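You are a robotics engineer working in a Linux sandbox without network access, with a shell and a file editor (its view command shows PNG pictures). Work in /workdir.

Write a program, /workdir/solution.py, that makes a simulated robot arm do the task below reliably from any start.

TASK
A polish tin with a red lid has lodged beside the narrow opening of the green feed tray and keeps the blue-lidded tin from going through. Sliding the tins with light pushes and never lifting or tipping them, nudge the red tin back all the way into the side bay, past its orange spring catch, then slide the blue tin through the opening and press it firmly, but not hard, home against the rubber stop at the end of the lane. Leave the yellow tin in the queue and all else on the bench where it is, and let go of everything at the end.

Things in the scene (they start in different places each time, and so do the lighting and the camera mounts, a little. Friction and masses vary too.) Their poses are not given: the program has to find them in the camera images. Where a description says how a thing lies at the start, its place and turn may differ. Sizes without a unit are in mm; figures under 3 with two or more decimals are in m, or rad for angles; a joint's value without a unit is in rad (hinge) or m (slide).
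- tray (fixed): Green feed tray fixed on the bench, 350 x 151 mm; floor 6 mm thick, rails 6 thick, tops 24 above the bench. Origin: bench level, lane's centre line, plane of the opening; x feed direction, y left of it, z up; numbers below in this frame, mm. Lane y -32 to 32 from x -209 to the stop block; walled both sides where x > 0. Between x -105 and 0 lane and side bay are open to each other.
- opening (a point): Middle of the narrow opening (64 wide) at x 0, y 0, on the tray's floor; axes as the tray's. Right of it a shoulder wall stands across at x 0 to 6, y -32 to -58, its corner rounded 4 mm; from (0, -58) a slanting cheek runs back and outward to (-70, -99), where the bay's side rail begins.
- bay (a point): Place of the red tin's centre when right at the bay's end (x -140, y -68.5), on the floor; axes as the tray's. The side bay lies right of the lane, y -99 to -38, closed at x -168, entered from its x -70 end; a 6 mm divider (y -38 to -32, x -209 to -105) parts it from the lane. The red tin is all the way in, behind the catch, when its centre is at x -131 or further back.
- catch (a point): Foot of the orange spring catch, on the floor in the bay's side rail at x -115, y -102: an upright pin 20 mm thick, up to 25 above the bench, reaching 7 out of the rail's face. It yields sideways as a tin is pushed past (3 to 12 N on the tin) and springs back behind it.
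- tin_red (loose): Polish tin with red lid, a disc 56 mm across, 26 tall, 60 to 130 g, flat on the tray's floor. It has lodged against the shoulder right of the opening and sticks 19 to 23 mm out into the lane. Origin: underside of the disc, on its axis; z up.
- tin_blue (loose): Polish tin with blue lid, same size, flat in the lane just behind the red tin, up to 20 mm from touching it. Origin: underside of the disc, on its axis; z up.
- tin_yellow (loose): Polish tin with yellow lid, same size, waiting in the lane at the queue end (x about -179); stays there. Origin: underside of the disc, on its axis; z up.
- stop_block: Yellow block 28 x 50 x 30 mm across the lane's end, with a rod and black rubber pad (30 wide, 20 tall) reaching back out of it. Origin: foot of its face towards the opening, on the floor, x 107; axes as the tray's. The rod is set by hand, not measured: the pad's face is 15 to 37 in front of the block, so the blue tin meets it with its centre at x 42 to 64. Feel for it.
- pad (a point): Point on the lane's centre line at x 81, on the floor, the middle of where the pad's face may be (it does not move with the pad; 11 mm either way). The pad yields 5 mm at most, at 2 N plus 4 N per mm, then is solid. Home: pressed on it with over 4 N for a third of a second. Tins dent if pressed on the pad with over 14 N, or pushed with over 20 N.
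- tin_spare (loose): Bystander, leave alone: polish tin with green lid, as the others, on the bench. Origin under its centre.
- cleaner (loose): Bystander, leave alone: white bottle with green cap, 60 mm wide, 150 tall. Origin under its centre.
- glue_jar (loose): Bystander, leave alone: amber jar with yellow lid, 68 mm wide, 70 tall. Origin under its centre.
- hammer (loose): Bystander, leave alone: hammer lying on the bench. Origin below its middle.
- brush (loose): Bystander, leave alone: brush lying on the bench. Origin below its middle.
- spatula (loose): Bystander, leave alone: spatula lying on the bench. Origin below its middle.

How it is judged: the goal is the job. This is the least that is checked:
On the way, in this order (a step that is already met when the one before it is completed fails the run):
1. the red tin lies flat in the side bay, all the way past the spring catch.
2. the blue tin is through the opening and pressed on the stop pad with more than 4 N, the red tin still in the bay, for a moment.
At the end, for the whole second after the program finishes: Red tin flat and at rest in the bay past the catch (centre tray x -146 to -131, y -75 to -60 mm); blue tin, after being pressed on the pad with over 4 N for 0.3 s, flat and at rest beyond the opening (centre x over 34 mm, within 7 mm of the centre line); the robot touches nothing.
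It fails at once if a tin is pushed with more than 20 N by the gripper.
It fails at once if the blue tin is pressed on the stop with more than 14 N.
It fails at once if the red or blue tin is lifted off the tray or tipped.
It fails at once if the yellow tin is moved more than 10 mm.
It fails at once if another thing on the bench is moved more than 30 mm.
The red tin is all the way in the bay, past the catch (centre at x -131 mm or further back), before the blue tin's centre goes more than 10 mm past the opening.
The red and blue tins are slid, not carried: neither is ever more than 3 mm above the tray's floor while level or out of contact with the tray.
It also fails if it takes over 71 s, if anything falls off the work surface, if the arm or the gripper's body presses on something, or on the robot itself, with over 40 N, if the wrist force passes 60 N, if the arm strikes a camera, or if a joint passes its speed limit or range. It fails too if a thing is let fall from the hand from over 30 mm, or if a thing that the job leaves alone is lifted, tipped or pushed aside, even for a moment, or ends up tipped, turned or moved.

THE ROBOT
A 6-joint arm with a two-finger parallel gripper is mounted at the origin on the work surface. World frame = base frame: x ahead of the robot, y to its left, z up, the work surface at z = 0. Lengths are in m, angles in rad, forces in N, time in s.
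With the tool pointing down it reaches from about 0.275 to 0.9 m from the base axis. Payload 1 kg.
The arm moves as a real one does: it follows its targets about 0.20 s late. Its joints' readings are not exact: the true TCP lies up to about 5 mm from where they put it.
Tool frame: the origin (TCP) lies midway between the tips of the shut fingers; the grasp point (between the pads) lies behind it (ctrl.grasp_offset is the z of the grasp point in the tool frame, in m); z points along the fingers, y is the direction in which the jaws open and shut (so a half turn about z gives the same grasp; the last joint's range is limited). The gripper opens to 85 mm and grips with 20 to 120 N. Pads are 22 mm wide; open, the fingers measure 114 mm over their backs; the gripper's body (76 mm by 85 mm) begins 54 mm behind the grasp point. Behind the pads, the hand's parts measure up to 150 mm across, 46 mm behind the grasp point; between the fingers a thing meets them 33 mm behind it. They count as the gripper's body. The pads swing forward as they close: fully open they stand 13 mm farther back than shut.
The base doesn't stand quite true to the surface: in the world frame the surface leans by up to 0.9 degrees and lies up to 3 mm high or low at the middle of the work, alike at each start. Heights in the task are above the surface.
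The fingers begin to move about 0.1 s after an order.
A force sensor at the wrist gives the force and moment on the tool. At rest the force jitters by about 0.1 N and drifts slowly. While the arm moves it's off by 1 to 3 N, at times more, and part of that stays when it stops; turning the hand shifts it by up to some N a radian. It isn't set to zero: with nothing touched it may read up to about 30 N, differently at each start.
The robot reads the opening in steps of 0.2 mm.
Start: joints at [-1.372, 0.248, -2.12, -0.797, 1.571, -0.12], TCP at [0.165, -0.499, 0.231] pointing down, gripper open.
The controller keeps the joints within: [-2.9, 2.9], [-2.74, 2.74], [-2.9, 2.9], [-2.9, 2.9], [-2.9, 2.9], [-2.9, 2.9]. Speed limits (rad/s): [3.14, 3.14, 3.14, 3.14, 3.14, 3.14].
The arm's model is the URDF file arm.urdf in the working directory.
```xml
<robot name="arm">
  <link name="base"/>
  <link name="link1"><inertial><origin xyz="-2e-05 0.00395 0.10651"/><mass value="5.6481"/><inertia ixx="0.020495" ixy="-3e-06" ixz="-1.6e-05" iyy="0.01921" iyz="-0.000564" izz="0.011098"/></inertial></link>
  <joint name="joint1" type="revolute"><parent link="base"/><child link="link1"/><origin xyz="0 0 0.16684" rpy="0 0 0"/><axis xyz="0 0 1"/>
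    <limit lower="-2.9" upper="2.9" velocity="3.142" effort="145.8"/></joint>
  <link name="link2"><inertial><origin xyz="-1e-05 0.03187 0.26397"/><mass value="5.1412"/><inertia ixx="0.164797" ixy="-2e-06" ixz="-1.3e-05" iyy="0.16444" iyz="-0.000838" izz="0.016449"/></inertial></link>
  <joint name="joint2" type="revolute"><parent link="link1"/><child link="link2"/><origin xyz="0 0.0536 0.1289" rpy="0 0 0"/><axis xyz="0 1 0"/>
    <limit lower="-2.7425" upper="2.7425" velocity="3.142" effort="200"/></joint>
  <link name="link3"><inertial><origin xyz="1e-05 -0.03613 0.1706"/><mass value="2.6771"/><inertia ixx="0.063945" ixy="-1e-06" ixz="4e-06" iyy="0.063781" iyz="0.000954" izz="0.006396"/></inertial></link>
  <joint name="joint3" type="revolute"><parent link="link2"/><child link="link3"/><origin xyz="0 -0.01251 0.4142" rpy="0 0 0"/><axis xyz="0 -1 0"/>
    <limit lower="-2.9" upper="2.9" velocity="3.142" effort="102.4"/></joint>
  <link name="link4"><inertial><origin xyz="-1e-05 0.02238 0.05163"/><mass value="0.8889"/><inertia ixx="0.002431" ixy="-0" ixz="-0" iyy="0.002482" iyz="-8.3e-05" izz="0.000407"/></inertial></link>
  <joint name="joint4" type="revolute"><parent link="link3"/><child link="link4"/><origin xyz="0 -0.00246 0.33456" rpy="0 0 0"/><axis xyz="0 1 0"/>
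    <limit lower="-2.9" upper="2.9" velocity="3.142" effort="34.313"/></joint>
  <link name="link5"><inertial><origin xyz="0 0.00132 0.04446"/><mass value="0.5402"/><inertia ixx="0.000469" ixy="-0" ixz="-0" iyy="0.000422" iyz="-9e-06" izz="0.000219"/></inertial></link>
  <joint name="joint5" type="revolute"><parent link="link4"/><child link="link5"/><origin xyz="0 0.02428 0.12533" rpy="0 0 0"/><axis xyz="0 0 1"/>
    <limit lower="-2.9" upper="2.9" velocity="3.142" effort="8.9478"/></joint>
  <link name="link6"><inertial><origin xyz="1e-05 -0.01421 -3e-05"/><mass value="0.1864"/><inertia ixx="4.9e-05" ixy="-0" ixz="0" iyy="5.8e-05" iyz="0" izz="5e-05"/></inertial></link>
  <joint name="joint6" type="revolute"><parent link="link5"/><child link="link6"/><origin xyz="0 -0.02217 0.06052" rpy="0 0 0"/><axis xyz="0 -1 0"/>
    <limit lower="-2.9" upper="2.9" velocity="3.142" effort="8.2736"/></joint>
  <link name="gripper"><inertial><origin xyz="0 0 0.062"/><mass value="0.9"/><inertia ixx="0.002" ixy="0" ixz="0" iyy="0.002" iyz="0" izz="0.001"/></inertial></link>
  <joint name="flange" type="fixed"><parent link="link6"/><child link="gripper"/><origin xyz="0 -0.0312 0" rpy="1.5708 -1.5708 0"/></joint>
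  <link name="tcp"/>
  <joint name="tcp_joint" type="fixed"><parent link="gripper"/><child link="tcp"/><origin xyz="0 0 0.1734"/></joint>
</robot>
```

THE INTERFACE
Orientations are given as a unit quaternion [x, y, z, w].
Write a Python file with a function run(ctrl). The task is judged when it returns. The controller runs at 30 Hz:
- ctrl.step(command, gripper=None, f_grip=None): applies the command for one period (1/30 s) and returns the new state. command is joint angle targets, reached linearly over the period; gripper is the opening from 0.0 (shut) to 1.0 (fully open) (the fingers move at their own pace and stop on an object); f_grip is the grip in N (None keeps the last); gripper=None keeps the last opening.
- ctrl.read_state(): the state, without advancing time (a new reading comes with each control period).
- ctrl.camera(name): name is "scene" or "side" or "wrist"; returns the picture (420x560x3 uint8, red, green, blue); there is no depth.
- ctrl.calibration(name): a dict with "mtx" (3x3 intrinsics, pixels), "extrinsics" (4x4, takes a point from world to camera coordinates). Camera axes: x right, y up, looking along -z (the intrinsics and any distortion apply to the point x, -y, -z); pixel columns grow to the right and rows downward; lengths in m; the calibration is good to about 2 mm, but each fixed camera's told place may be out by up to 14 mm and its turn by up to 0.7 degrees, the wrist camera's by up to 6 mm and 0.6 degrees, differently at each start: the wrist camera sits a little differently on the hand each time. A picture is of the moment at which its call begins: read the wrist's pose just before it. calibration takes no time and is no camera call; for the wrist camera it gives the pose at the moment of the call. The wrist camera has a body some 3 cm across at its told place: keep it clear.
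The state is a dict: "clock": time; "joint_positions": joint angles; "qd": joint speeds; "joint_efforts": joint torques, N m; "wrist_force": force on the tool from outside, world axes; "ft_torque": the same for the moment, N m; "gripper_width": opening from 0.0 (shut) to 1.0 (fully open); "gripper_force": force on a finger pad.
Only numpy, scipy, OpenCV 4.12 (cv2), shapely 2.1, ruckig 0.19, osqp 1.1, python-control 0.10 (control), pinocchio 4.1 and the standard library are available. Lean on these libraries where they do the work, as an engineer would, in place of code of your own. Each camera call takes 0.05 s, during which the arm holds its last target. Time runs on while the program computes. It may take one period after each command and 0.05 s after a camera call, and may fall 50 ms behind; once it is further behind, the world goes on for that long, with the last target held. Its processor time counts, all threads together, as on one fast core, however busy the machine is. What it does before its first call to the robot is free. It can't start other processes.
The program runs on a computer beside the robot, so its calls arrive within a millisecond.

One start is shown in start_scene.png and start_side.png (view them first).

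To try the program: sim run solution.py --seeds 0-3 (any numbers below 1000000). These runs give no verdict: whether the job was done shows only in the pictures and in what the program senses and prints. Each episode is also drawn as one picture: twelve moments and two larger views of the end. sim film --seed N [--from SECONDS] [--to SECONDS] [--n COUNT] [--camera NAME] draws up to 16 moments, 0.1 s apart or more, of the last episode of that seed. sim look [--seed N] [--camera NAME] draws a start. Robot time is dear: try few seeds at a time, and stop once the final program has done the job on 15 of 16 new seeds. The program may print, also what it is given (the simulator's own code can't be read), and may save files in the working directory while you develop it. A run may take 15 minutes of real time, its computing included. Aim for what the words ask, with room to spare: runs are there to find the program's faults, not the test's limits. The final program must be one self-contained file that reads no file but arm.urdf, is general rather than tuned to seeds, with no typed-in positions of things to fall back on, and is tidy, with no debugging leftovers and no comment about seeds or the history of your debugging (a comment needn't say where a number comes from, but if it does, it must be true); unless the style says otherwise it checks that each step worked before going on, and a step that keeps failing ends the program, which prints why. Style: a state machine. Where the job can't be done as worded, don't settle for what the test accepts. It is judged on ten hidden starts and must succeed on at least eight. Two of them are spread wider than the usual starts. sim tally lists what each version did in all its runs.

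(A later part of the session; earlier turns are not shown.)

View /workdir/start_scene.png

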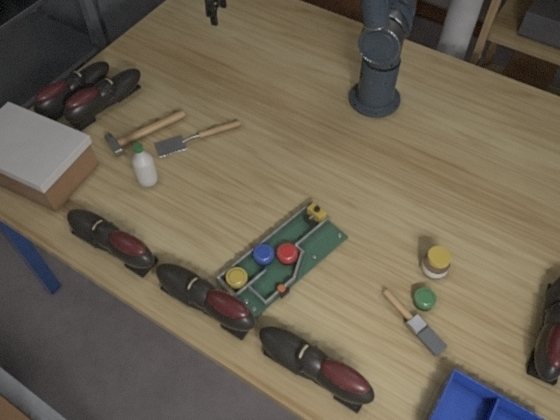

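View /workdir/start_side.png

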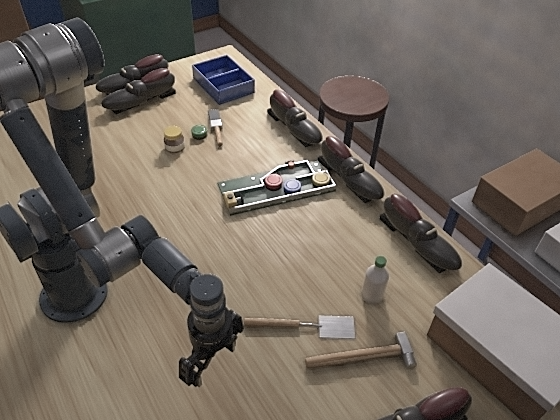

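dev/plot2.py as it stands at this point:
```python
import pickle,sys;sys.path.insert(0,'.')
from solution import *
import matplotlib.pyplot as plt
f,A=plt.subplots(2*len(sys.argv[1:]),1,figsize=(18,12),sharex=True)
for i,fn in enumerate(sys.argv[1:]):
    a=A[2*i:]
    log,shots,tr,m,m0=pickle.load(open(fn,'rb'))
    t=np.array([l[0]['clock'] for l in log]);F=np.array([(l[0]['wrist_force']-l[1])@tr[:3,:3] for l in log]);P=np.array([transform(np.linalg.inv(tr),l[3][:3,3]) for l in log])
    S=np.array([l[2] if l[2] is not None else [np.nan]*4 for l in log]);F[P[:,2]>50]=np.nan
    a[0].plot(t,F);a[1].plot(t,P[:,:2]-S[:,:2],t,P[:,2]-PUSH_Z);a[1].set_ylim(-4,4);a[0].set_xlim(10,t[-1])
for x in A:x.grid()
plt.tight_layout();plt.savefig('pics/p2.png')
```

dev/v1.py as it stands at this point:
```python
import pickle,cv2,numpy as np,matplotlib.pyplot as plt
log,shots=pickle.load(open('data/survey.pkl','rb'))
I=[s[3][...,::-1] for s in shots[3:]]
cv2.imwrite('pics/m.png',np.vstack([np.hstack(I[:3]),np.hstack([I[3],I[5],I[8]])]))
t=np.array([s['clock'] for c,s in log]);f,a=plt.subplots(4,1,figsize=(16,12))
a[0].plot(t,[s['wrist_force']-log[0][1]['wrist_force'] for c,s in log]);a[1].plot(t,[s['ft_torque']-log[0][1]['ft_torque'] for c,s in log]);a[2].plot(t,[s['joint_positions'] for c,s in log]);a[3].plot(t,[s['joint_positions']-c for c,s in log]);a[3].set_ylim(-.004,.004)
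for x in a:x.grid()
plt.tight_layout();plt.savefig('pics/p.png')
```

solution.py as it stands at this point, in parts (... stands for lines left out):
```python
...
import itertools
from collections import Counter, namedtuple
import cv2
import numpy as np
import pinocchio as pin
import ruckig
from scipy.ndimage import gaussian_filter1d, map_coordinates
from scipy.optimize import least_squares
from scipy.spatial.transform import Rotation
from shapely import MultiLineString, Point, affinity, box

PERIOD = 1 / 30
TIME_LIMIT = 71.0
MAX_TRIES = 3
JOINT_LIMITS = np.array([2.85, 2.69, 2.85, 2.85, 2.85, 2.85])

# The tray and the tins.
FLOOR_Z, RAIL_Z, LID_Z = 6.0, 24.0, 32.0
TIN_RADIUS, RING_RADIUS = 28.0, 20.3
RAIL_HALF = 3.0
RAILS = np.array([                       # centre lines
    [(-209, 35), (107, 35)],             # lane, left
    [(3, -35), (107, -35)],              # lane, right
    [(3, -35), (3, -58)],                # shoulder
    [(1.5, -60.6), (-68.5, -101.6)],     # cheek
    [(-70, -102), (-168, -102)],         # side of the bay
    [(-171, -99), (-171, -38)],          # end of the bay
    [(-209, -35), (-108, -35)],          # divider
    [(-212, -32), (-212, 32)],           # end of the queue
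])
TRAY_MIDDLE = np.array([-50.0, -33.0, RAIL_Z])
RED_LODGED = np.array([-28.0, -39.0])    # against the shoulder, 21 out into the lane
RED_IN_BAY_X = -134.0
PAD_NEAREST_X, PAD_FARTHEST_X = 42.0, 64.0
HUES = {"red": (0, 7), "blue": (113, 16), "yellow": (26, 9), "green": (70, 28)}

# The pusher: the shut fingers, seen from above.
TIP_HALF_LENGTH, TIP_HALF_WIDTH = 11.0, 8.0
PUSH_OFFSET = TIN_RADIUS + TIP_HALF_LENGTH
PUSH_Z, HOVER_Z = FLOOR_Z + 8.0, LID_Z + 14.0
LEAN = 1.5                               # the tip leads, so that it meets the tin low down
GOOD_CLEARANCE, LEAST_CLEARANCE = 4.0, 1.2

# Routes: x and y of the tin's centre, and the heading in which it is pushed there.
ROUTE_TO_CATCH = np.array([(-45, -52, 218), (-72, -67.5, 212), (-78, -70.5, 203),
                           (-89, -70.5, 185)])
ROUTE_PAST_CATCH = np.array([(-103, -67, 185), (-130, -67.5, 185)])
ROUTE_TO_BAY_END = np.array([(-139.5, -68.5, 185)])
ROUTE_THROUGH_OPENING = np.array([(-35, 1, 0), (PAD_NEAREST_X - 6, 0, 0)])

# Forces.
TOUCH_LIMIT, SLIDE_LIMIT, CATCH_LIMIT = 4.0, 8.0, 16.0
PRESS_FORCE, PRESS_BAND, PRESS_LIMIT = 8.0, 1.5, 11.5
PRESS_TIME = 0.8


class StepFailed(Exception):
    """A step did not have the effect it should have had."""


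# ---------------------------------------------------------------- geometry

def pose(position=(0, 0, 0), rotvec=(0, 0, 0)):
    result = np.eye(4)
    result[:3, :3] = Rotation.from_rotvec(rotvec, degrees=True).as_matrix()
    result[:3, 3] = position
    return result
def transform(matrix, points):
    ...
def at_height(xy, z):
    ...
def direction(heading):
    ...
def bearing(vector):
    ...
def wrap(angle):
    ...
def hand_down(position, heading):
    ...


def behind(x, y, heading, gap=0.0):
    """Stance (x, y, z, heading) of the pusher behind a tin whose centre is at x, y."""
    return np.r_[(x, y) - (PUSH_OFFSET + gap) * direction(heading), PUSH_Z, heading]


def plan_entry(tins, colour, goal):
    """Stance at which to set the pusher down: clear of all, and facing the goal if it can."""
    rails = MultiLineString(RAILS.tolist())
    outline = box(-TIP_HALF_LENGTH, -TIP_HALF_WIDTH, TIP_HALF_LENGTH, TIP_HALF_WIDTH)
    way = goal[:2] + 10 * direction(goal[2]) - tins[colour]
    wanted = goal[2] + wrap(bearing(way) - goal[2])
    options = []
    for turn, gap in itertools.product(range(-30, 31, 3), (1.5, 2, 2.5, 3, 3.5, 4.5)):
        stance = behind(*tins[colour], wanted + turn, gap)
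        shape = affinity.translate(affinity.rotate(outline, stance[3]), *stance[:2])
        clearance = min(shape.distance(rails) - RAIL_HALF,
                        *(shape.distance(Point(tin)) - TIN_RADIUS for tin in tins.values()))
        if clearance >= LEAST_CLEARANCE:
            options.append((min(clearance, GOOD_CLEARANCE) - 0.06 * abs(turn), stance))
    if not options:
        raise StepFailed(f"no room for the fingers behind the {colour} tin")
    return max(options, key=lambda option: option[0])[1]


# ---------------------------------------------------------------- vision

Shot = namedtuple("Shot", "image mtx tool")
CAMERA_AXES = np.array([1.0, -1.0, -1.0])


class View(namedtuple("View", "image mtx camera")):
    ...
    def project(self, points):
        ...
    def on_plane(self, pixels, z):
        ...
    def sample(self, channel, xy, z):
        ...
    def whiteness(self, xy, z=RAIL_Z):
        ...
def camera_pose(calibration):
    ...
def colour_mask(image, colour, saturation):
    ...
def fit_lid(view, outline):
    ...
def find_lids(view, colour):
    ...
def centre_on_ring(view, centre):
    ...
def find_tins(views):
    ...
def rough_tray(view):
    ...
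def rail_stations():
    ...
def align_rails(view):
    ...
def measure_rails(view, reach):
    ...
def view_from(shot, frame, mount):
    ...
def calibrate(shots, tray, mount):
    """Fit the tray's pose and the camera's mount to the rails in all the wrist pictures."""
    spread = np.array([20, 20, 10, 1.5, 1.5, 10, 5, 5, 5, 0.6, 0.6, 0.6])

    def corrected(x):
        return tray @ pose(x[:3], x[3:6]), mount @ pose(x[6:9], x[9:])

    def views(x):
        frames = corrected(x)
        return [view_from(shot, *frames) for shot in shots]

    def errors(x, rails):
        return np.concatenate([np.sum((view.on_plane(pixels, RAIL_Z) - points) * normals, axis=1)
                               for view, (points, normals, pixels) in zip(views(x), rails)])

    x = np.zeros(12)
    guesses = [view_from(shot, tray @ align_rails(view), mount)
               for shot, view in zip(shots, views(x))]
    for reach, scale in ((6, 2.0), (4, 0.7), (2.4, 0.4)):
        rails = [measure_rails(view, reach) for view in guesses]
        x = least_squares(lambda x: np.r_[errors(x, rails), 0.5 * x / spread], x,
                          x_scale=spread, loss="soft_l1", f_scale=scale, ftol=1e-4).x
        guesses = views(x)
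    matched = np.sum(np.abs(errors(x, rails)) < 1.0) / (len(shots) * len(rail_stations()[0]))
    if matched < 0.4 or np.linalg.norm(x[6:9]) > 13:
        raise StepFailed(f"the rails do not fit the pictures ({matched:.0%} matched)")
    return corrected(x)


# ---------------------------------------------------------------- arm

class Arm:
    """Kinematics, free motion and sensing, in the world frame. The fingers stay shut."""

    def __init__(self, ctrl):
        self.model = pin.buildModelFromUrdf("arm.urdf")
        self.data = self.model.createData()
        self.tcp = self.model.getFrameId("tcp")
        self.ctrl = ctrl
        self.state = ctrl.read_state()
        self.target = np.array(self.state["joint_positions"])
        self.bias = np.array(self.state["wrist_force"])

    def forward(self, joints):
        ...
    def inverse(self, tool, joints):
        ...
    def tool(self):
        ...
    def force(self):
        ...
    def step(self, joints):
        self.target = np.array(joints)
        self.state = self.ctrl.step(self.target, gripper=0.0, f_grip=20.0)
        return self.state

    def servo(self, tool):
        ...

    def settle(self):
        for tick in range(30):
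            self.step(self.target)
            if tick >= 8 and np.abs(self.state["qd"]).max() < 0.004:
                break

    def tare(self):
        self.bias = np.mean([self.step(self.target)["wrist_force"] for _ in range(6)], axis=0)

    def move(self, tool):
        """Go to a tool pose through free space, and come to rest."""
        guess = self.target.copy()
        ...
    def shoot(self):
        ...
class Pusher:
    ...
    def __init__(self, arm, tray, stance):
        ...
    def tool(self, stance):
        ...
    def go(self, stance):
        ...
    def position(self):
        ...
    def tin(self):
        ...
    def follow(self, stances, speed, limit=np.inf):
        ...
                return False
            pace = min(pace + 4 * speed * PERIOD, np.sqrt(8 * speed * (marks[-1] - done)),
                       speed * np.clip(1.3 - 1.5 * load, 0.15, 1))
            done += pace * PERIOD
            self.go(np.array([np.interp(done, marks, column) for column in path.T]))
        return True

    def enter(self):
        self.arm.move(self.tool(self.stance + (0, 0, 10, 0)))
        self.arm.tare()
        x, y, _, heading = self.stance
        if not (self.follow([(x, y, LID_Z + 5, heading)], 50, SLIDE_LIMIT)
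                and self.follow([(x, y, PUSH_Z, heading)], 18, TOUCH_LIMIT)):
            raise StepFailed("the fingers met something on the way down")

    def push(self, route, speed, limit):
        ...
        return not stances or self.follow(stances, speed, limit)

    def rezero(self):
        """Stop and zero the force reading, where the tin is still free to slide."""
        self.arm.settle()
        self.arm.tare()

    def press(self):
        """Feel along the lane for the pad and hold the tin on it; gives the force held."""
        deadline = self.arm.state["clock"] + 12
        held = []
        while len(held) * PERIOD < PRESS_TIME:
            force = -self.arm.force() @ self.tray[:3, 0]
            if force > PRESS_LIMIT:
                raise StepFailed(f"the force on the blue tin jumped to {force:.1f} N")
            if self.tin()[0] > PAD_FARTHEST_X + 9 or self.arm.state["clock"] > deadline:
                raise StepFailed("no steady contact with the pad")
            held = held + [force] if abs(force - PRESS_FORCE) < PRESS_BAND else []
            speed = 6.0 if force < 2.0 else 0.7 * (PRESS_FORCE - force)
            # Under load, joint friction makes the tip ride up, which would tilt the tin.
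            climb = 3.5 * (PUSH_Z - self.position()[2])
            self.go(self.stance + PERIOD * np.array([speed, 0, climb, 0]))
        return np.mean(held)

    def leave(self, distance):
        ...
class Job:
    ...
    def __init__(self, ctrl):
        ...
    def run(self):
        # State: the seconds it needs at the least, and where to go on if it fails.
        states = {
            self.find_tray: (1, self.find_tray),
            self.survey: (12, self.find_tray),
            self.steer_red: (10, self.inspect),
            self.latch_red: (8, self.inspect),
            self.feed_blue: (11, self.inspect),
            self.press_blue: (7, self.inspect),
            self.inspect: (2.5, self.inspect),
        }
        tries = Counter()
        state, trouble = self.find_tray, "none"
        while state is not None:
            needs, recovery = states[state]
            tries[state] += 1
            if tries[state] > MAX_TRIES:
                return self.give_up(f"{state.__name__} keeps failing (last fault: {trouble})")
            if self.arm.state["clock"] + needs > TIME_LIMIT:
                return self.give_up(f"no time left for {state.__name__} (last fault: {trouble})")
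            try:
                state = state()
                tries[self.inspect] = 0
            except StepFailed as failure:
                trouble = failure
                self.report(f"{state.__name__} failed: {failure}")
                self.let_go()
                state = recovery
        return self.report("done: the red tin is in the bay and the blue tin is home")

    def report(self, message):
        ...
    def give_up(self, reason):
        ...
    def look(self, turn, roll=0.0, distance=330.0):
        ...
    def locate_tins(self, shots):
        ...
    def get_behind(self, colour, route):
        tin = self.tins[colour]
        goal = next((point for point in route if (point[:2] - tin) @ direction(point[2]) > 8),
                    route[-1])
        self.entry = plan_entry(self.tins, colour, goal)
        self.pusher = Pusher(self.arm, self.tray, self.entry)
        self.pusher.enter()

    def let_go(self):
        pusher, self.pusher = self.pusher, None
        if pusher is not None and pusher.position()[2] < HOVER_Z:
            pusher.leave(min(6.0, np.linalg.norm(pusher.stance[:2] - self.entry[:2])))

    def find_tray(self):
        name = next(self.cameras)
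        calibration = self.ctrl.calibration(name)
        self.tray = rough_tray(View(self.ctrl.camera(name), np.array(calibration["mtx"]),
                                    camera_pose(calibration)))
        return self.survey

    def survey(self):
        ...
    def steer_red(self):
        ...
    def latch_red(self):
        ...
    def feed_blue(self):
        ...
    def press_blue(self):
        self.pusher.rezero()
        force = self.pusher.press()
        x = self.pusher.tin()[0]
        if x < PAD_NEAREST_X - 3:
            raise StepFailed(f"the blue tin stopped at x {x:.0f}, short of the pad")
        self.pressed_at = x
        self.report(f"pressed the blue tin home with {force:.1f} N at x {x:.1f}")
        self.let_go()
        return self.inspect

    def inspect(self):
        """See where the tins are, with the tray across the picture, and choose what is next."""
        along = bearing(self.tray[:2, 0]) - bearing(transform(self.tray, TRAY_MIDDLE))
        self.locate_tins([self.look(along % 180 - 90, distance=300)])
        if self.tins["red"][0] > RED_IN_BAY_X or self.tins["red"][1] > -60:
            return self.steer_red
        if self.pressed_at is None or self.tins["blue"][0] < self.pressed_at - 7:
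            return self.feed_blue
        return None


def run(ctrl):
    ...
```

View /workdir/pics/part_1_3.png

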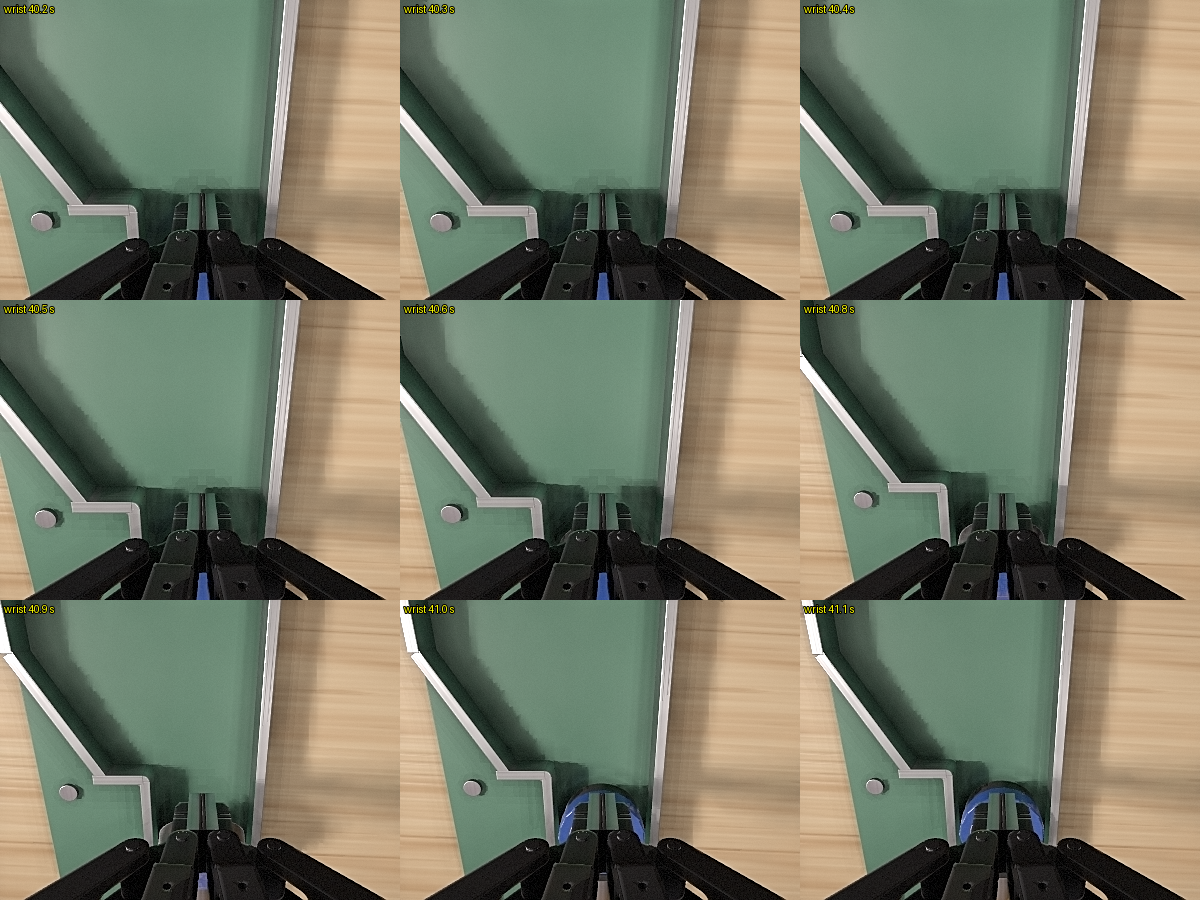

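```bash
cd /workdir; python3 - <<'EOF'
s=open('solution.py').read()
def rep(a,b):
    global s
    assert a in s,a
    s=s.replace(a,b)
def between(a,b,new):
    global s
    i=s.index(a);j=s.index(b,i);s=s[:i]+new+s[j:]
rep("affinity, box\n","affinity, box, union_all\n")
between("# The pusher:","PUSH_Z,",'''# The pusher. Seen from above, each finger is a pad with a narrower rib on its back.
FINGER_PAD, FINGER_RIB = (22.0, 7.5), (15.0, 14.5)    # width, and depth from the gripping face
FULL_OPENING = 85.0
PUSH_OFFSET = TIN_RADIUS + FINGER_PAD[0] / 2
''')
rep("4.0, 1.2","4.0, 1.0")
between("def plan_entry","# ------------",'''def footprint(opening):
    return union_all([box(-width / 2, side * opening / 2, width / 2, side * (opening / 2 + depth))
                      for width, depth in (FINGER_PAD, FINGER_RIB) for side in (-1, 1)])


def plan_entry(tins, colour, goal):
    """Stance and opening with which to set the fingers down behind a tin, clear of all.

    Shut fingers that face the goal are preferred. Where two tins stand close, parted fingers
    fit on either side of the narrowest place between them.
    """
    rails = MultiLineString(RAILS.tolist())
    centres = MultiPoint(list(tins.values()))
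    way = goal[:2] + 10 * direction(goal[2]) - tins[colour]
    wanted = goal[2] + wrap(bearing(way) - goal[2])
    options = []
    for opening in (0, 22, 28):
        outline = footprint(opening)
        bulge = TIN_RADIUS - np.sqrt(TIN_RADIUS**2 - (opening / 2)**2)
        for turn, gap in itertools.product(range(-27, 28, 3), (1.2, 2, 2.8, 3.5, 4.5)):
            stance = behind(*tins[colour], wanted + turn, gap - bulge)
            shape = affinity.translate(affinity.rotate(outline, stance[3]), *stance[:2])
            clearance = min(shape.distance(rails) - RAIL_HALF,
                            shape.distance(centres) - TIN_RADIUS, GOOD_CLEARANCE)
            if clearance >= LEAST_CLEARANCE:
                options.append((clearance - 0.06 * abs(turn) - 0.03 * opening, stance, opening))
    if not options:
        raise StepFailed(f"no room for the fingers behind the {colour} tin")
    return max(options, key=lambda option: option[0])[1:]


''')
rep("MultiLineString, Point,","MultiLineString, MultiPoint,")
rep(" The fingers stay shut.","")
rep('''        self.bias = np.array(self.state["wrist_force"])
''','''        self.bias = np.array(self.state["wrist_force"])
        self.opening = 0.0
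''')
rep("gripper=0.0,","gripper=self.opening / FULL_OPENING,")
rep('''    def tare(self):''','''    def await_fingers(self):
        for _ in range(60):
            if abs(self.step(self.target)["gripper_width"] * FULL_OPENING - self.opening) < 1.5:
                return
        raise StepFailed("the fingers do not reach their opening")

    def tare(self):''')
between("    def enter(self):","    def push(",'''    def enter(self, opening):
        """Set the fingers down behind the tin."""
        self.arm.opening = opening
        self.arm.move(self.tool(self.stance))
        self.arm.await_fingers()
        self.arm.tare()
        x, y, _, heading = self.stance
        if not (self.follow([(x, y, LID_Z + 5, heading)], 50, SLIDE_LIMIT)
                and self.follow([(x, y, PUSH_Z, heading)], 18, TOUCH_LIMIT)):
            raise StepFailed("the fingers met something on the way down")

    def make_room(self, heading):
        """Nudge the tin on with parted fingers, then shut them behind it."""
        ahead = np.r_[direction(heading), 0, 0]
        if not (self.follow([self.stance + 16 * ahead], 20, SLIDE_LIMIT)
                and self.follow([self.stance - 8 * ahead], 20, SLIDE_LIMIT)):
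            raise StepFailed("the tin does not give way to a nudge")
        self.arm.settle()
        self.arm.opening = 0.0
        self.arm.await_fingers()

''')
rep("LID_Z + 14.0","LID_Z + 22.0")
between("    def press(self):","# ------------",'''    def lane_force(self):
        return -self.arm.force() @ self.tray[:3, 0]

    def creep(self, speed):
        """One step along the lane, aiming lower under load so that the tip does not ride up."""
        x, y, z, heading = self.stance
        aim = PUSH_Z - SINK_PER_NEWTON * np.clip(self.lane_force(), 0, PRESS_FORCE)
        self.go(np.array([x + speed * PERIOD, y, (z + aim) / 2, heading]))

    def press(self):
        """Feel along the lane for the pad and hold the tin on it; gives the force held."""
        deadline = self.arm.state["clock"] + 12
        held = []
        while len(held) * PERIOD < PRESS_TIME:
            force = self.lane_force()
            if force > PRESS_LIMIT:
                raise StepFailed(f"the force on the blue tin jumped to {force:.1f} N")
            if self.tin()[0] > PAD_FARTHEST_X + 9 or self.arm.state["clock"] > deadline:
                raise StepFailed("no steady contact with the pad")
            held = held + [force] if abs(force - PRESS_FORCE) < PRESS_BAND else []
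            self.creep(min(6.0, PRESS_FORCE - force))
        return np.mean(held)

    def release(self):
        """Let the pad out gently, until it no longer pushes back."""
        for _ in range(round(3 / PERIOD)):
            if self.lane_force() < 1.2:
                return
            self.creep(-6.0)
        raise StepFailed("the force on the blue tin does not let up")

    def leave(self, distance):
        """Back away from where the tip really is before rising, so as not to drag the tin up."""
        here = np.r_[self.position(), self.stance[3]]
        self.follow([here, here - np.r_[distance * direction(here[3]), 0, 0]], 15)
        self.arm.settle()
        self.follow([np.r_[self.stance[:2], HOVER_Z, self.stance[3]]], 80)


''')
rep("PRESS_TIME = 0.8\n","PRESS_TIME = 0.8\nSINK_PER_NEWTON = 0.6                    # offsets the arm's upward give under a level push\n")
between("        self.entry = plan_entry","    def find_tray",'''        self.entry, opening = plan_entry(self.tins, colour, goal)
        self.pusher = Pusher(self.arm, self.tray, self.entry)
        self.pusher.enter(opening)
        if opening:
            self.pusher.make_room(goal[2])

    def let_go(self):
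        if self.pusher is not None and self.pusher.stance[2] < HOVER_Z:
            room = np.linalg.norm(self.pusher.position()[:2] - self.entry[:2])
            self.pusher.leave(min(7.0, room))
        self.pusher = None
        self.arm.opening = 0.0

''')
rep('''        self.pressed_at = x
''','''        self.pusher.release()
        self.pressed_at = x
''')
rep("self.pressed_at - 7","self.pressed_at - 5.5")
open('solution.py','w').write(s)
EOF
cat > dev/t2.py <<'EOF'
import sys,time;sys.path.insert(0,'.')
from solution import *
np.set_printoptions(precision=1,suppress=True)
R=MultiLineString(RAILS.tolist())
def sh(st,o): return affinity.translate(affinity.rotate(footprint(o), st[3]), *st[:2])
def t(c,goal,**k):
    T=dict(red=(-140,-67),blue=(-80,0),yellow=(-179,0));T.update(k);T={a:np.array(b,float) for a,b in T.items()}
    try:
        t0=time.time();st,o=plan_entry(T,c,goal);S=sh(st,o);print(k,st,o,round(S.distance(R)-3,1),round(S.distance(MultiPoint(list(T.values())))-28,1),round(time.time()-t0,2))
    except StepFailed as e: print(k,e)
for r in [(-28,-37),(-28,-41),(-32,-39),(-37,-41)]: t('red',ROUTE_TO_CATCH[0],red=r)
for x in (-90,-94,-97,-100,-103):
    for y in(-3,0,3): t('blue',ROUTE_THROUGH_OPENING[0],blue=(x,y))
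print([round(sh(behind(*p),0).distance(R)-3,1) for p in np.vstack([ROUTE_TO_CATCH,ROUTE_PAST_CATCH])])
EOF
python3 dev/t2.py
```

```text
{'red': (-28, -37)} [  5.1  -8.8  14.  220.4] 0 7.3 4.5 0.02
{'red': (-28, -41)} [  3.5 -11.   14.  223.6] 0 5.3 4.5 0.01
{'red': (-32, -39)} [  0.1  -9.6  14.  222.5] 0 6.7 4.5 0.01
{'red': (-37, -41)} [ -7.5  -9.1  14.  227.2] 0 8.7 4.5 0.01
{'blue': (-90, -3)} [-133.4   -5.7   14.     3.5] 0 11.4 4.5 0.01
{'blue': (-90, 0)} [-133.5   -0.7   14.     0.9] 0 16.7 4.5 0.01
{'blue': (-90, 3)} [-133.5    4.3   14.    -1.8] 0 12.9 4.5 0.01
{'blue': (-94, -3)} [-136.5   -3.2   14.     0.3] 0 14.2 3.5 0.01
{'blue': (-94, 0)} [-136.5   -0.6   14.     0.8] 0 16.8 3.5 0.01
{'blue': (-94, 3)} [-136.5    4.2   14.    -1.7] 0 13.1 3.4 0.01
{'blue': (-97, -3)} [-137.2   -3.1   14.     0.2] 22 3.4 3.2 0.01
{'blue': (-97, 0)} [-138.2   -0.6   14.     0.8] 22 5.8 3.3 0.01
{'blue': (-97, 3)} [-138.2    2.    14.     1.4] 22 4.3 3.4 0.01
{'blue': (-100, -3)} [-139.5   -1.    14.    -2.9] 22 5.2 2.2 0.01
{'blue': (-100, 0)} [-138.7   -0.5   14.     0.8] 28 2.9 3.1 0.01
{'blue': (-100, 3)} [-138.6   -0.    14.     4.5] 28 3.0 3.1 0.01
{'blue': (-103, -3)} [-141.    -1.    14.    -3.1] 28 2.2 1.9 0.01
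{'blue': (-103, 0)} [-141.    -0.5   14.     0.7] 28 2.9 1.9 0.01
{'blue': (-103, 3)} [-140.1    0.1   14.     4.5] 28 2.9 1.7 0.01
[-0.6, 14.6, 8.3, 1.2, 11.3, 14.3]
```

```bash
cd /workdir; python3 - <<'EOF'
s=open('solution.py').read()
i=s.index("ROUTE_TO_CATCH =");j=s.index("ROUTE_PAST_CATCH =")
s=s[:i]+'''ROUTE_TO_CATCH = np.array([(-45, -51, 227), (-60, -60, 222), (-72, -67, 216), (-79, -70, 206),
                           (-90, -70, 191)])
'''+s[j:]
open('solution.py','w').write(s)
EOF
cat >> dev/t2.py <<'EOF'
for r in [(-28,-37),(-28,-41),(-37,-41)]:
    st,o=plan_entry(dict(red=np.array(r,float)),'red',ROUTE_TO_CATCH[0])
    P=np.array([st]+[behind(*p) for p in np.vstack([ROUTE_TO_CATCH,ROUTE_PAST_CATCH,ROUTE_TO_BAY_END])])
    S=[[sh(a+(b-a)*u,0) for u in np.linspace(0,1,20)] for a,b in zip(P,P[1:])]
    print([round(min(s.distance(R)-3 for s in x),1) for x in S],round(min(s.distance(MultiPoint([(-62,3),(-68,0),(-74,-3)]))-28 for x in S for s in x),1))
EOF
python3 dev/t2.py | tail -3; mv data/log* data/old; cat solution.py dev/tail.py > dev/logged.py; sim run dev/logged.py --seeds 1-2;python3 dev/plot2.py data/log*
```

View /workdir/pics/p2.png

```text
[3.3, 6.7, 15.7, 11.6, 6.0, 6.0, 11.3, 13.1] 5.6
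[1.3, 6.7, 15.7, 11.6, 6.0, 6.0, 11.3, 13.1] 5.6
[6.7, 6.7, 15.7, 11.6, 6.0, 6.0, 11.3, 13.1] 5.6
seed 1: ran (44.7 s, 0.52 s of it while the program computed)
  peaks (forces smoothed over 0.04 s; joint_speed as a share of its limit): {'wrist_N': 7.74, 'joint_speed': 0.63}
  printed:
    [  8.3 s] tins: red (-34.4, -39.7), blue (-85.4, -0.8), yellow (-179.0, 1.1)
    [ 25.5 s] tins: red (-140.0, -67.2), blue (-85.7, -0.7), yellow (-179.1, 2.4)
    [ 39.4 s] pressed the blue tin home with 7.0 N at x 44.6
    [ 43.4 s] tins: red (-140.1, -67.1), blue (43.1, 0.3), yellow (-178.5, 2.0)
    [ 43.4 s] done: the red tin is in the bay and the blue tin is home
    data/log_5975_563.pkl [ 5.975e+02 -5.630e+01 -3.000e-01] [   0.17    0.46 -165.01] [2.7 2.7 2.6]
seed 2: ran (49.37 s, 0.68 s of it while the program computed)
  peaks (forces smoothed over 0.04 s; joint_speed as a share of its limit): {'wrist_N': 8.66, 'joint_speed': 0.63}
  printed:
    [  8.3 s] tins: red (-32.5, -38.5), blue (-88.8, 1.9), yellow (-179.7, 1.4)
    [ 25.8 s] tins: red (-140.1, -67.2), blue (-88.9, 2.3), yellow (-179.9, 1.2)
    [ 43.8 s] pressed the blue tin home with 7.4 N at x 63.5
    [ 47.9 s] tins: red (-140.1, -67.1), blue (62.3, 1.0), yellow (-179.6, 1.5)
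    [ 47.9 s] done: the red tin is in the bay and the blue tin is home
    data/log_5755_321.pkl [ 5.755e+02  3.210e+01 -5.000e-01] [ -0.18   0.38 165.75] [ 4.5 -1.   0.8]
seed 1 drawn, picture: /workdir/pics/film_7_1.png
seed 2 drawn, picture: /workdir/pics/film_7_2.png
2 run
```

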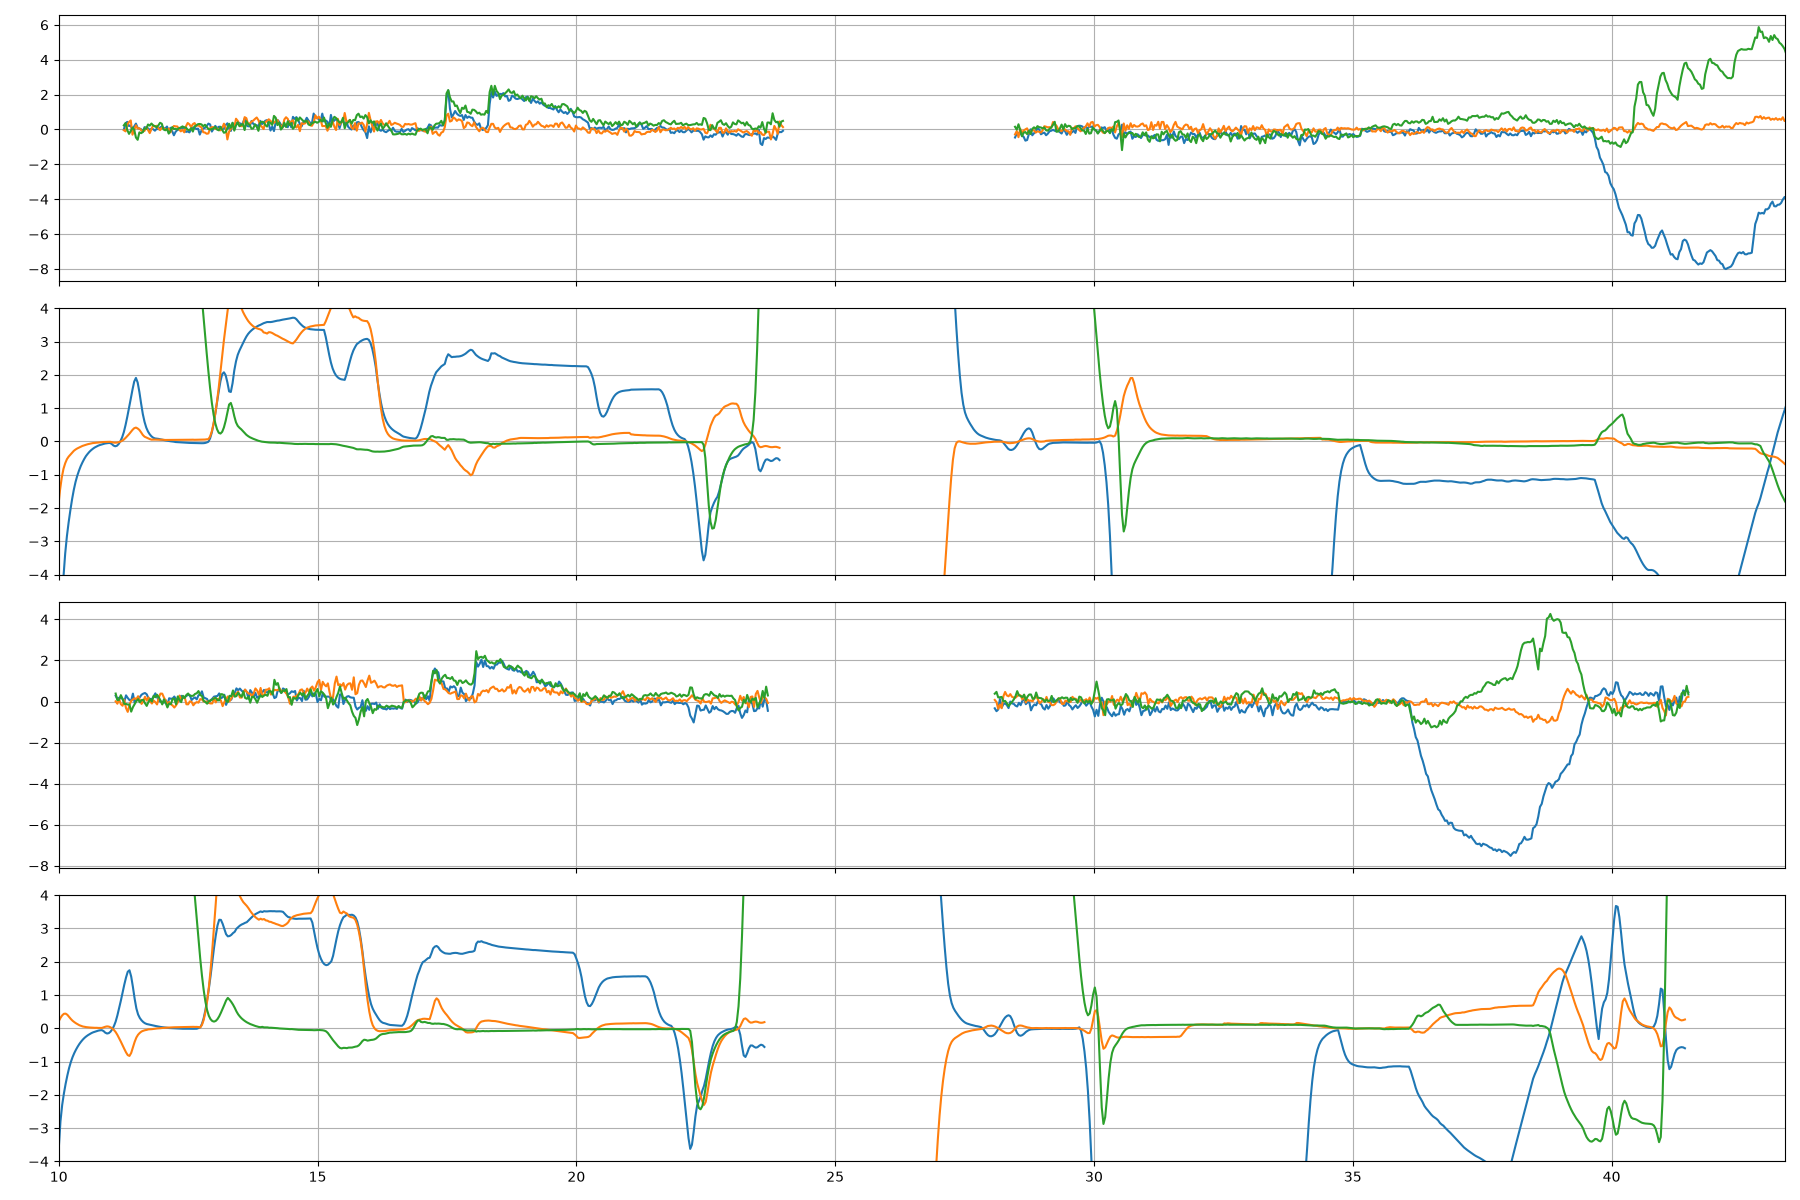

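```bash
cd /workdir; python3 - <<'EOF'
s=open('solution.py').read()
def rep(a,b):
    global s
    assert a in s,a
    s=s.replace(a,b)
rep("(-45, -51, 227)","(-45, -50, 229)")
rep("SINK_PER_NEWTON = 0.6                    #","SINK_PER_NEWTON, MOST_SINK = 0.7, 3.2    #")
rep("SINK_PER_NEWTON * np.clip(self.lane_force(), 0, PRESS_FORCE)","np.clip(SINK_PER_NEWTON * self.lane_force(), 0, MOST_SINK)")
open('solution.py','w').write(s)
EOF
python3 dev/t2.py | tail -3
cat > dev/tight.py <<'EOF'

_feed = Job.feed_blue
def feed_blue(self):
    if not hasattr(self, "moved"):
        self.moved = True
        r = np.array([(-100.5, self.tins["blue"][1], 180)])
        self.get_behind("blue", r); self.pusher.push(r, 20, 8); self.arm.settle(); self.let_go()
        return self.inspect
    nxt = _feed(self); print("entry", self.entry.round(1)); return nxt
Job.feed_blue = feed_blue
EOF
cat > dev/retry.py <<'EOF'

_latch = Job.latch_red
def latch_red(self):
    if not hasattr(self, "a"):
        self.a = True
        self.pusher.rezero()
        print("guard", self.pusher.push(ROUTE_PAST_CATCH, 12, 2.4))
        raise StepFailed("injected")
    return _latch(self)
Job.latch_red = latch_red
_press = Job.press_blue
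def press_blue(self):
    if not hasattr(self, "b"):
        self.b = True
        raise StepFailed("injected")
    return _press(self)
Job.press_blue = press_blue
EOF
mv data/log* data/old; cat solution.py dev/tight.py dev/tail.py > dev/l_tight.py; cat solution.py dev/retry.py dev/tail.py > dev/l_retry.py
sim run dev/l_tight.py --seeds 4; sim run dev/l_retry.py --seeds 5; sed -i 's/,sharex=True//; s/a\[0\].set_xlim(10,t\[-1\])/a[0].set_xlim(10,t[-1]);a[1].set_xlim(10,t[-1])/' dev/plot2.py; python3 dev/plot2.py data/log*
```

View /workdir/pics/p2.png

```text
[3.9, 8.7, 15.7, 11.6, 6.0, 6.0, 11.3, 13.1] 4.9
[2.9, 8.7, 15.7, 11.6, 6.0, 6.0, 11.3, 13.1] 4.9
[8.6, 8.7, 15.7, 11.6, 6.0, 6.0, 11.3, 13.1] 4.9
seed 4: ran (59.01 s, 0.64 s of it while the program computed)
  peaks (forces smoothed over 0.04 s; joint_speed as a share of its limit): {'wrist_N': 7.85, 'joint_speed': 0.63}
  printed:
    [  8.1 s] tins: red (-32.4, -39.7), blue (-81.8, 1.3), yellow (-179.7, 2.0)
    [ 25.4 s] tins: red (-139.7, -67.3), blue (-81.7, 1.4), yellow (-179.6, 1.9)
    [ 35.1 s] tins: red (-139.8, -67.5), blue (-100.6, 1.8), yellow (-179.8, 1.9)
    entry [-139.3    0.2   14.     2.4]
    [ 53.7 s] pressed the blue tin home with 7.3 N at x 60.8
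    [ 57.6 s] tins: red (-139.8, -67.4), blue (59.3, 3.2), yellow (-179.7, 2.1)
    [ 57.6 s] done: the red tin is in the bay and the blue tin is home
    data/log_6276_591.pkl [ 6.277e+02 -5.920e+01  4.000e-01] [ -0.2    0.45 165.08] [-1.  -0.1 -3.6]
seed 4 drawn, picture: /workdir/pics/film_8_4.png
1 run
seed 5: ran (65.41 s, 0.53 s of it while the program computed)
  peaks (forces smoothed over 0.04 s; joint_speed as a share of its limit): {'wrist_N': 9.2, 'joint_speed': 0.63}
  printed:
    [  8.1 s] tins: red (-36.3, -39.9), blue (-91.4, 3.2), yellow (-179.7, 3.3)
    guard False
    [ 17.0 s] latch_red failed: injected
    [ 20.6 s] tins: red (-94.7, -70.0), blue (-91.3, 3.3), yellow (-179.6, 3.7)
    [ 34.0 s] tins: red (-140.0, -67.0), blue (-91.2, 3.4), yellow (-179.6, 3.7)
    [ 42.8 s] press_blue failed: injected
    [ 46.6 s] tins: red (-140.1, -67.1), blue (36.1, 0.5), yellow (-179.8, 3.6)
    [ 59.9 s] pressed the blue tin home with 7.6 N at x 65.2
    [ 64.0 s] tins: red (-140.0, -67.0), blue (64.4, -0.0), yellow (-179.7, 3.7)
    [ 64.0 s] done: the red tin is in the bay and the blue tin is home
    data/log_5645_182.pkl [ 5.645e+02 -1.820e+01 -4.000e-01] [-7.0000e-02  3.7000e-01  1.7179e+02] [-3.7 -1.6 -1.3]
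seed 5 drawn, picture: /workdir/pics/film_9_5.png
1 run
```

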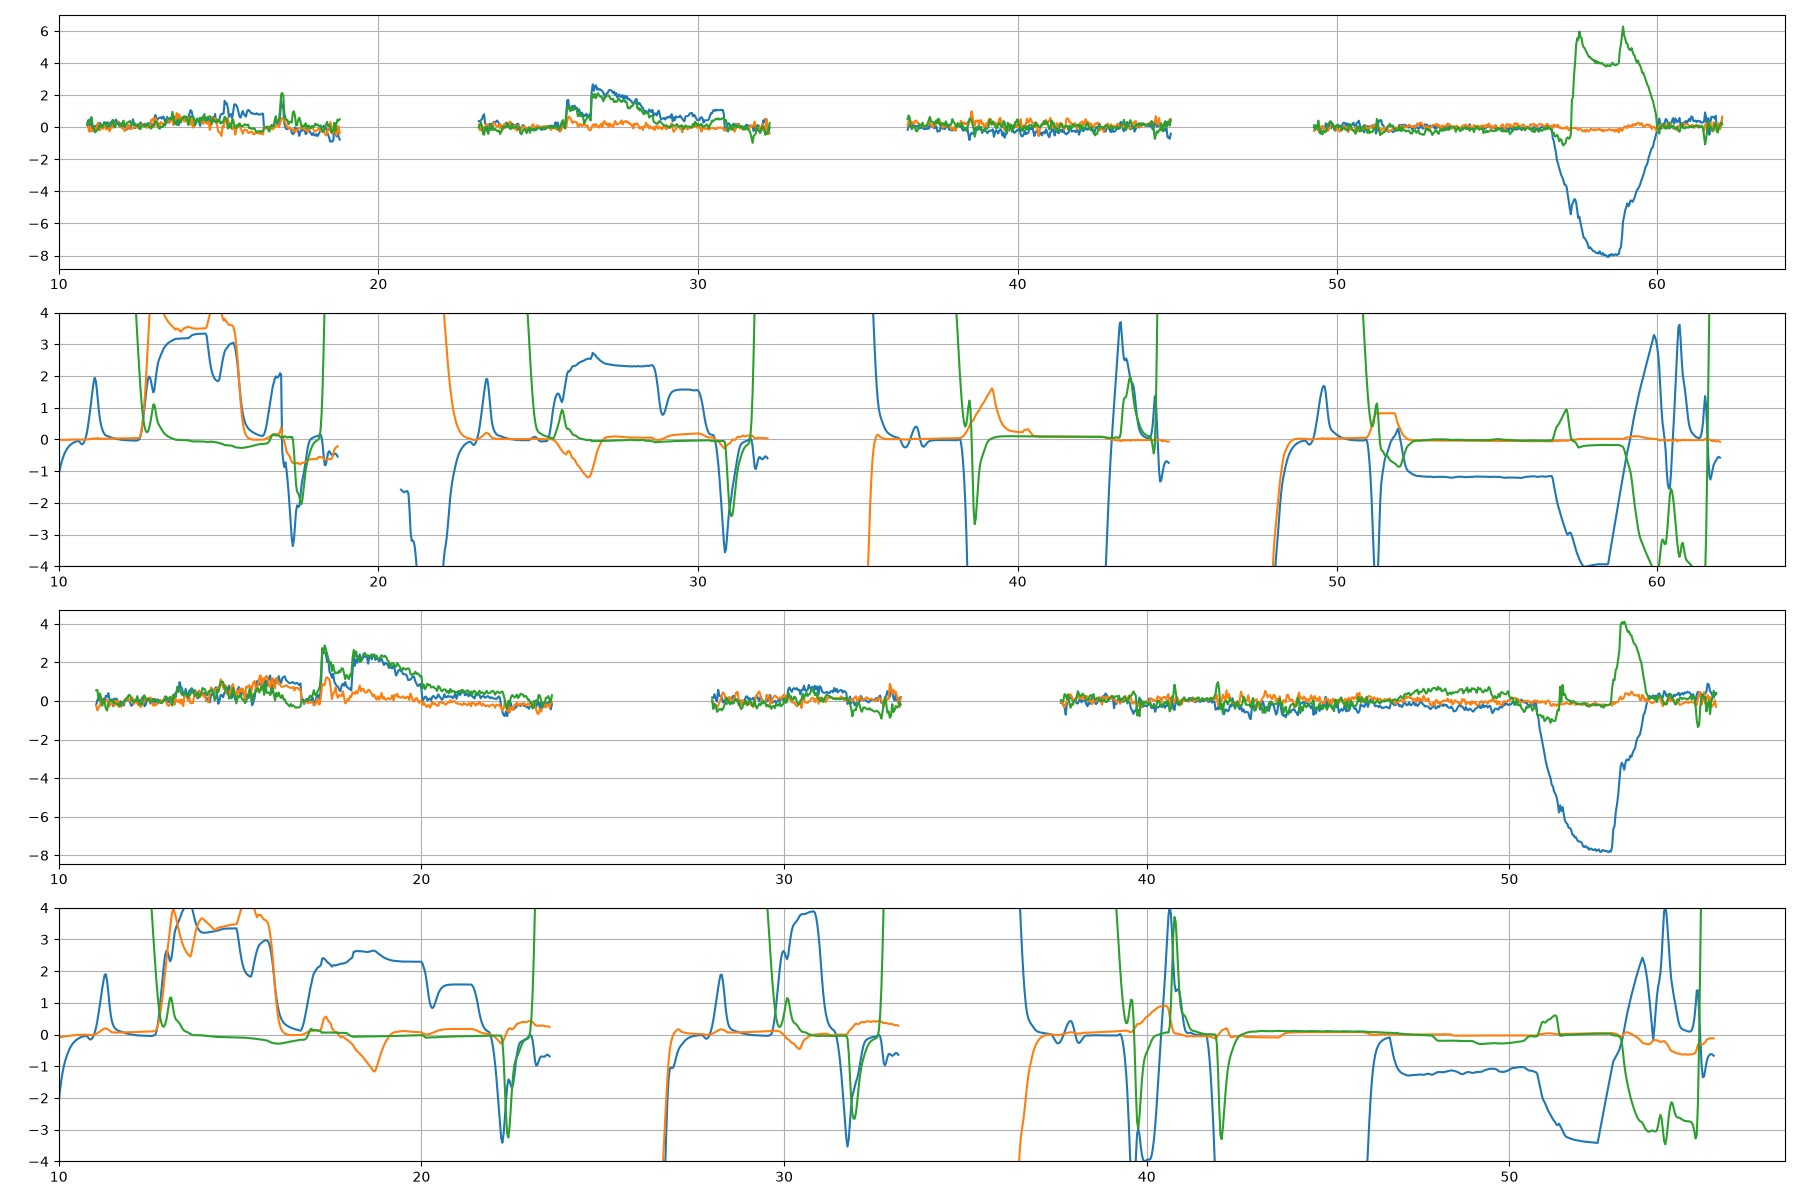

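```bash
cd /workdir; python3 - <<'EOF'
s=open('solution.py').read()
def rep(a,b):
    global s
    assert a in s,a
    s=s.replace(a,b)
rep('''            held = held + [force]''','''            force -= FLOOR_FRICTION * max(self.arm.force()[2], 0)    # what the floor takes up
            held = held + [force]''')
rep("PRESS_TIME = 0.8\n","PRESS_TIME = 0.8\nFLOOR_FRICTION = 0.3                     # a typical value\n")
rep("8.0, 1.5, 11.5","8.0, 1.5, 12.0")
rep("self.inspect: (2.5,","self.inspect: (4,")
open('solution.py','w').write(s)
EOF
for s in $(seq 200 229); do sim look --seed $s; done | awk '{print $2}' > data/looks.txt
cat > dev/t3.py <<'EOF'
import pickle,sys;sys.path.insert(0,'.')
from solution import *
c=pickle.load(open('data/survey.pkl','rb'))[1][0][2];O=[]
for f in open('data/looks.txt').read().split():
    im=cv2.imread(f);v=View(im[...,::-1].copy(),c['mtx'],camera_pose(c))
    try:
        T=rough_tray(v);print(T[:2,3].round(),round(bearing(T[:2,0])%360),end='; ')
        for r in RAILS:
            p=v.project(transform(T,at_height(r,24))).round().astype(int);cv2.line(im,tuple(p[0]),tuple(p[1]),(255,0,255))
    except StepFailed as e: print(f,e)
    O.append(im[130:350,150:420])
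cv2.imwrite('pics/m.png',np.vstack([np.hstack(O[i:i+6]) for i in range(0,30,6)]))
EOF
python3 dev/t3.py
```

View /workdir/pics/m.png

```text
[615. -19.] 170; [609.  51.] 190; [518. -22.] 185; [546.  35.] 170; [508.  20.] 211; [530. -77.] 161; [564.  47.] 171; [543.  84.] 180; [553. 126.] 184; [562.  56.] 161; [ 483. -188.] 190; [561.  -0.] 182; [ 599. -161.] 190; [562.  76.] 176; [561. -61.] 193; [621.  32.] 141; [510.   6.] 182; [630. -20.] 142; [606.   1.] 183; [628.  -3.] 184; [ 538. -116.] 194; [ 542. -137.] 218; [496. 100.] 195; [ 499. -184.] 203; [513.  68.] 166; [579.  42.] 180; [568.  83.] 188; [572.  39.] 175; [544.  26.] 173; [503. 106.] 206;
```

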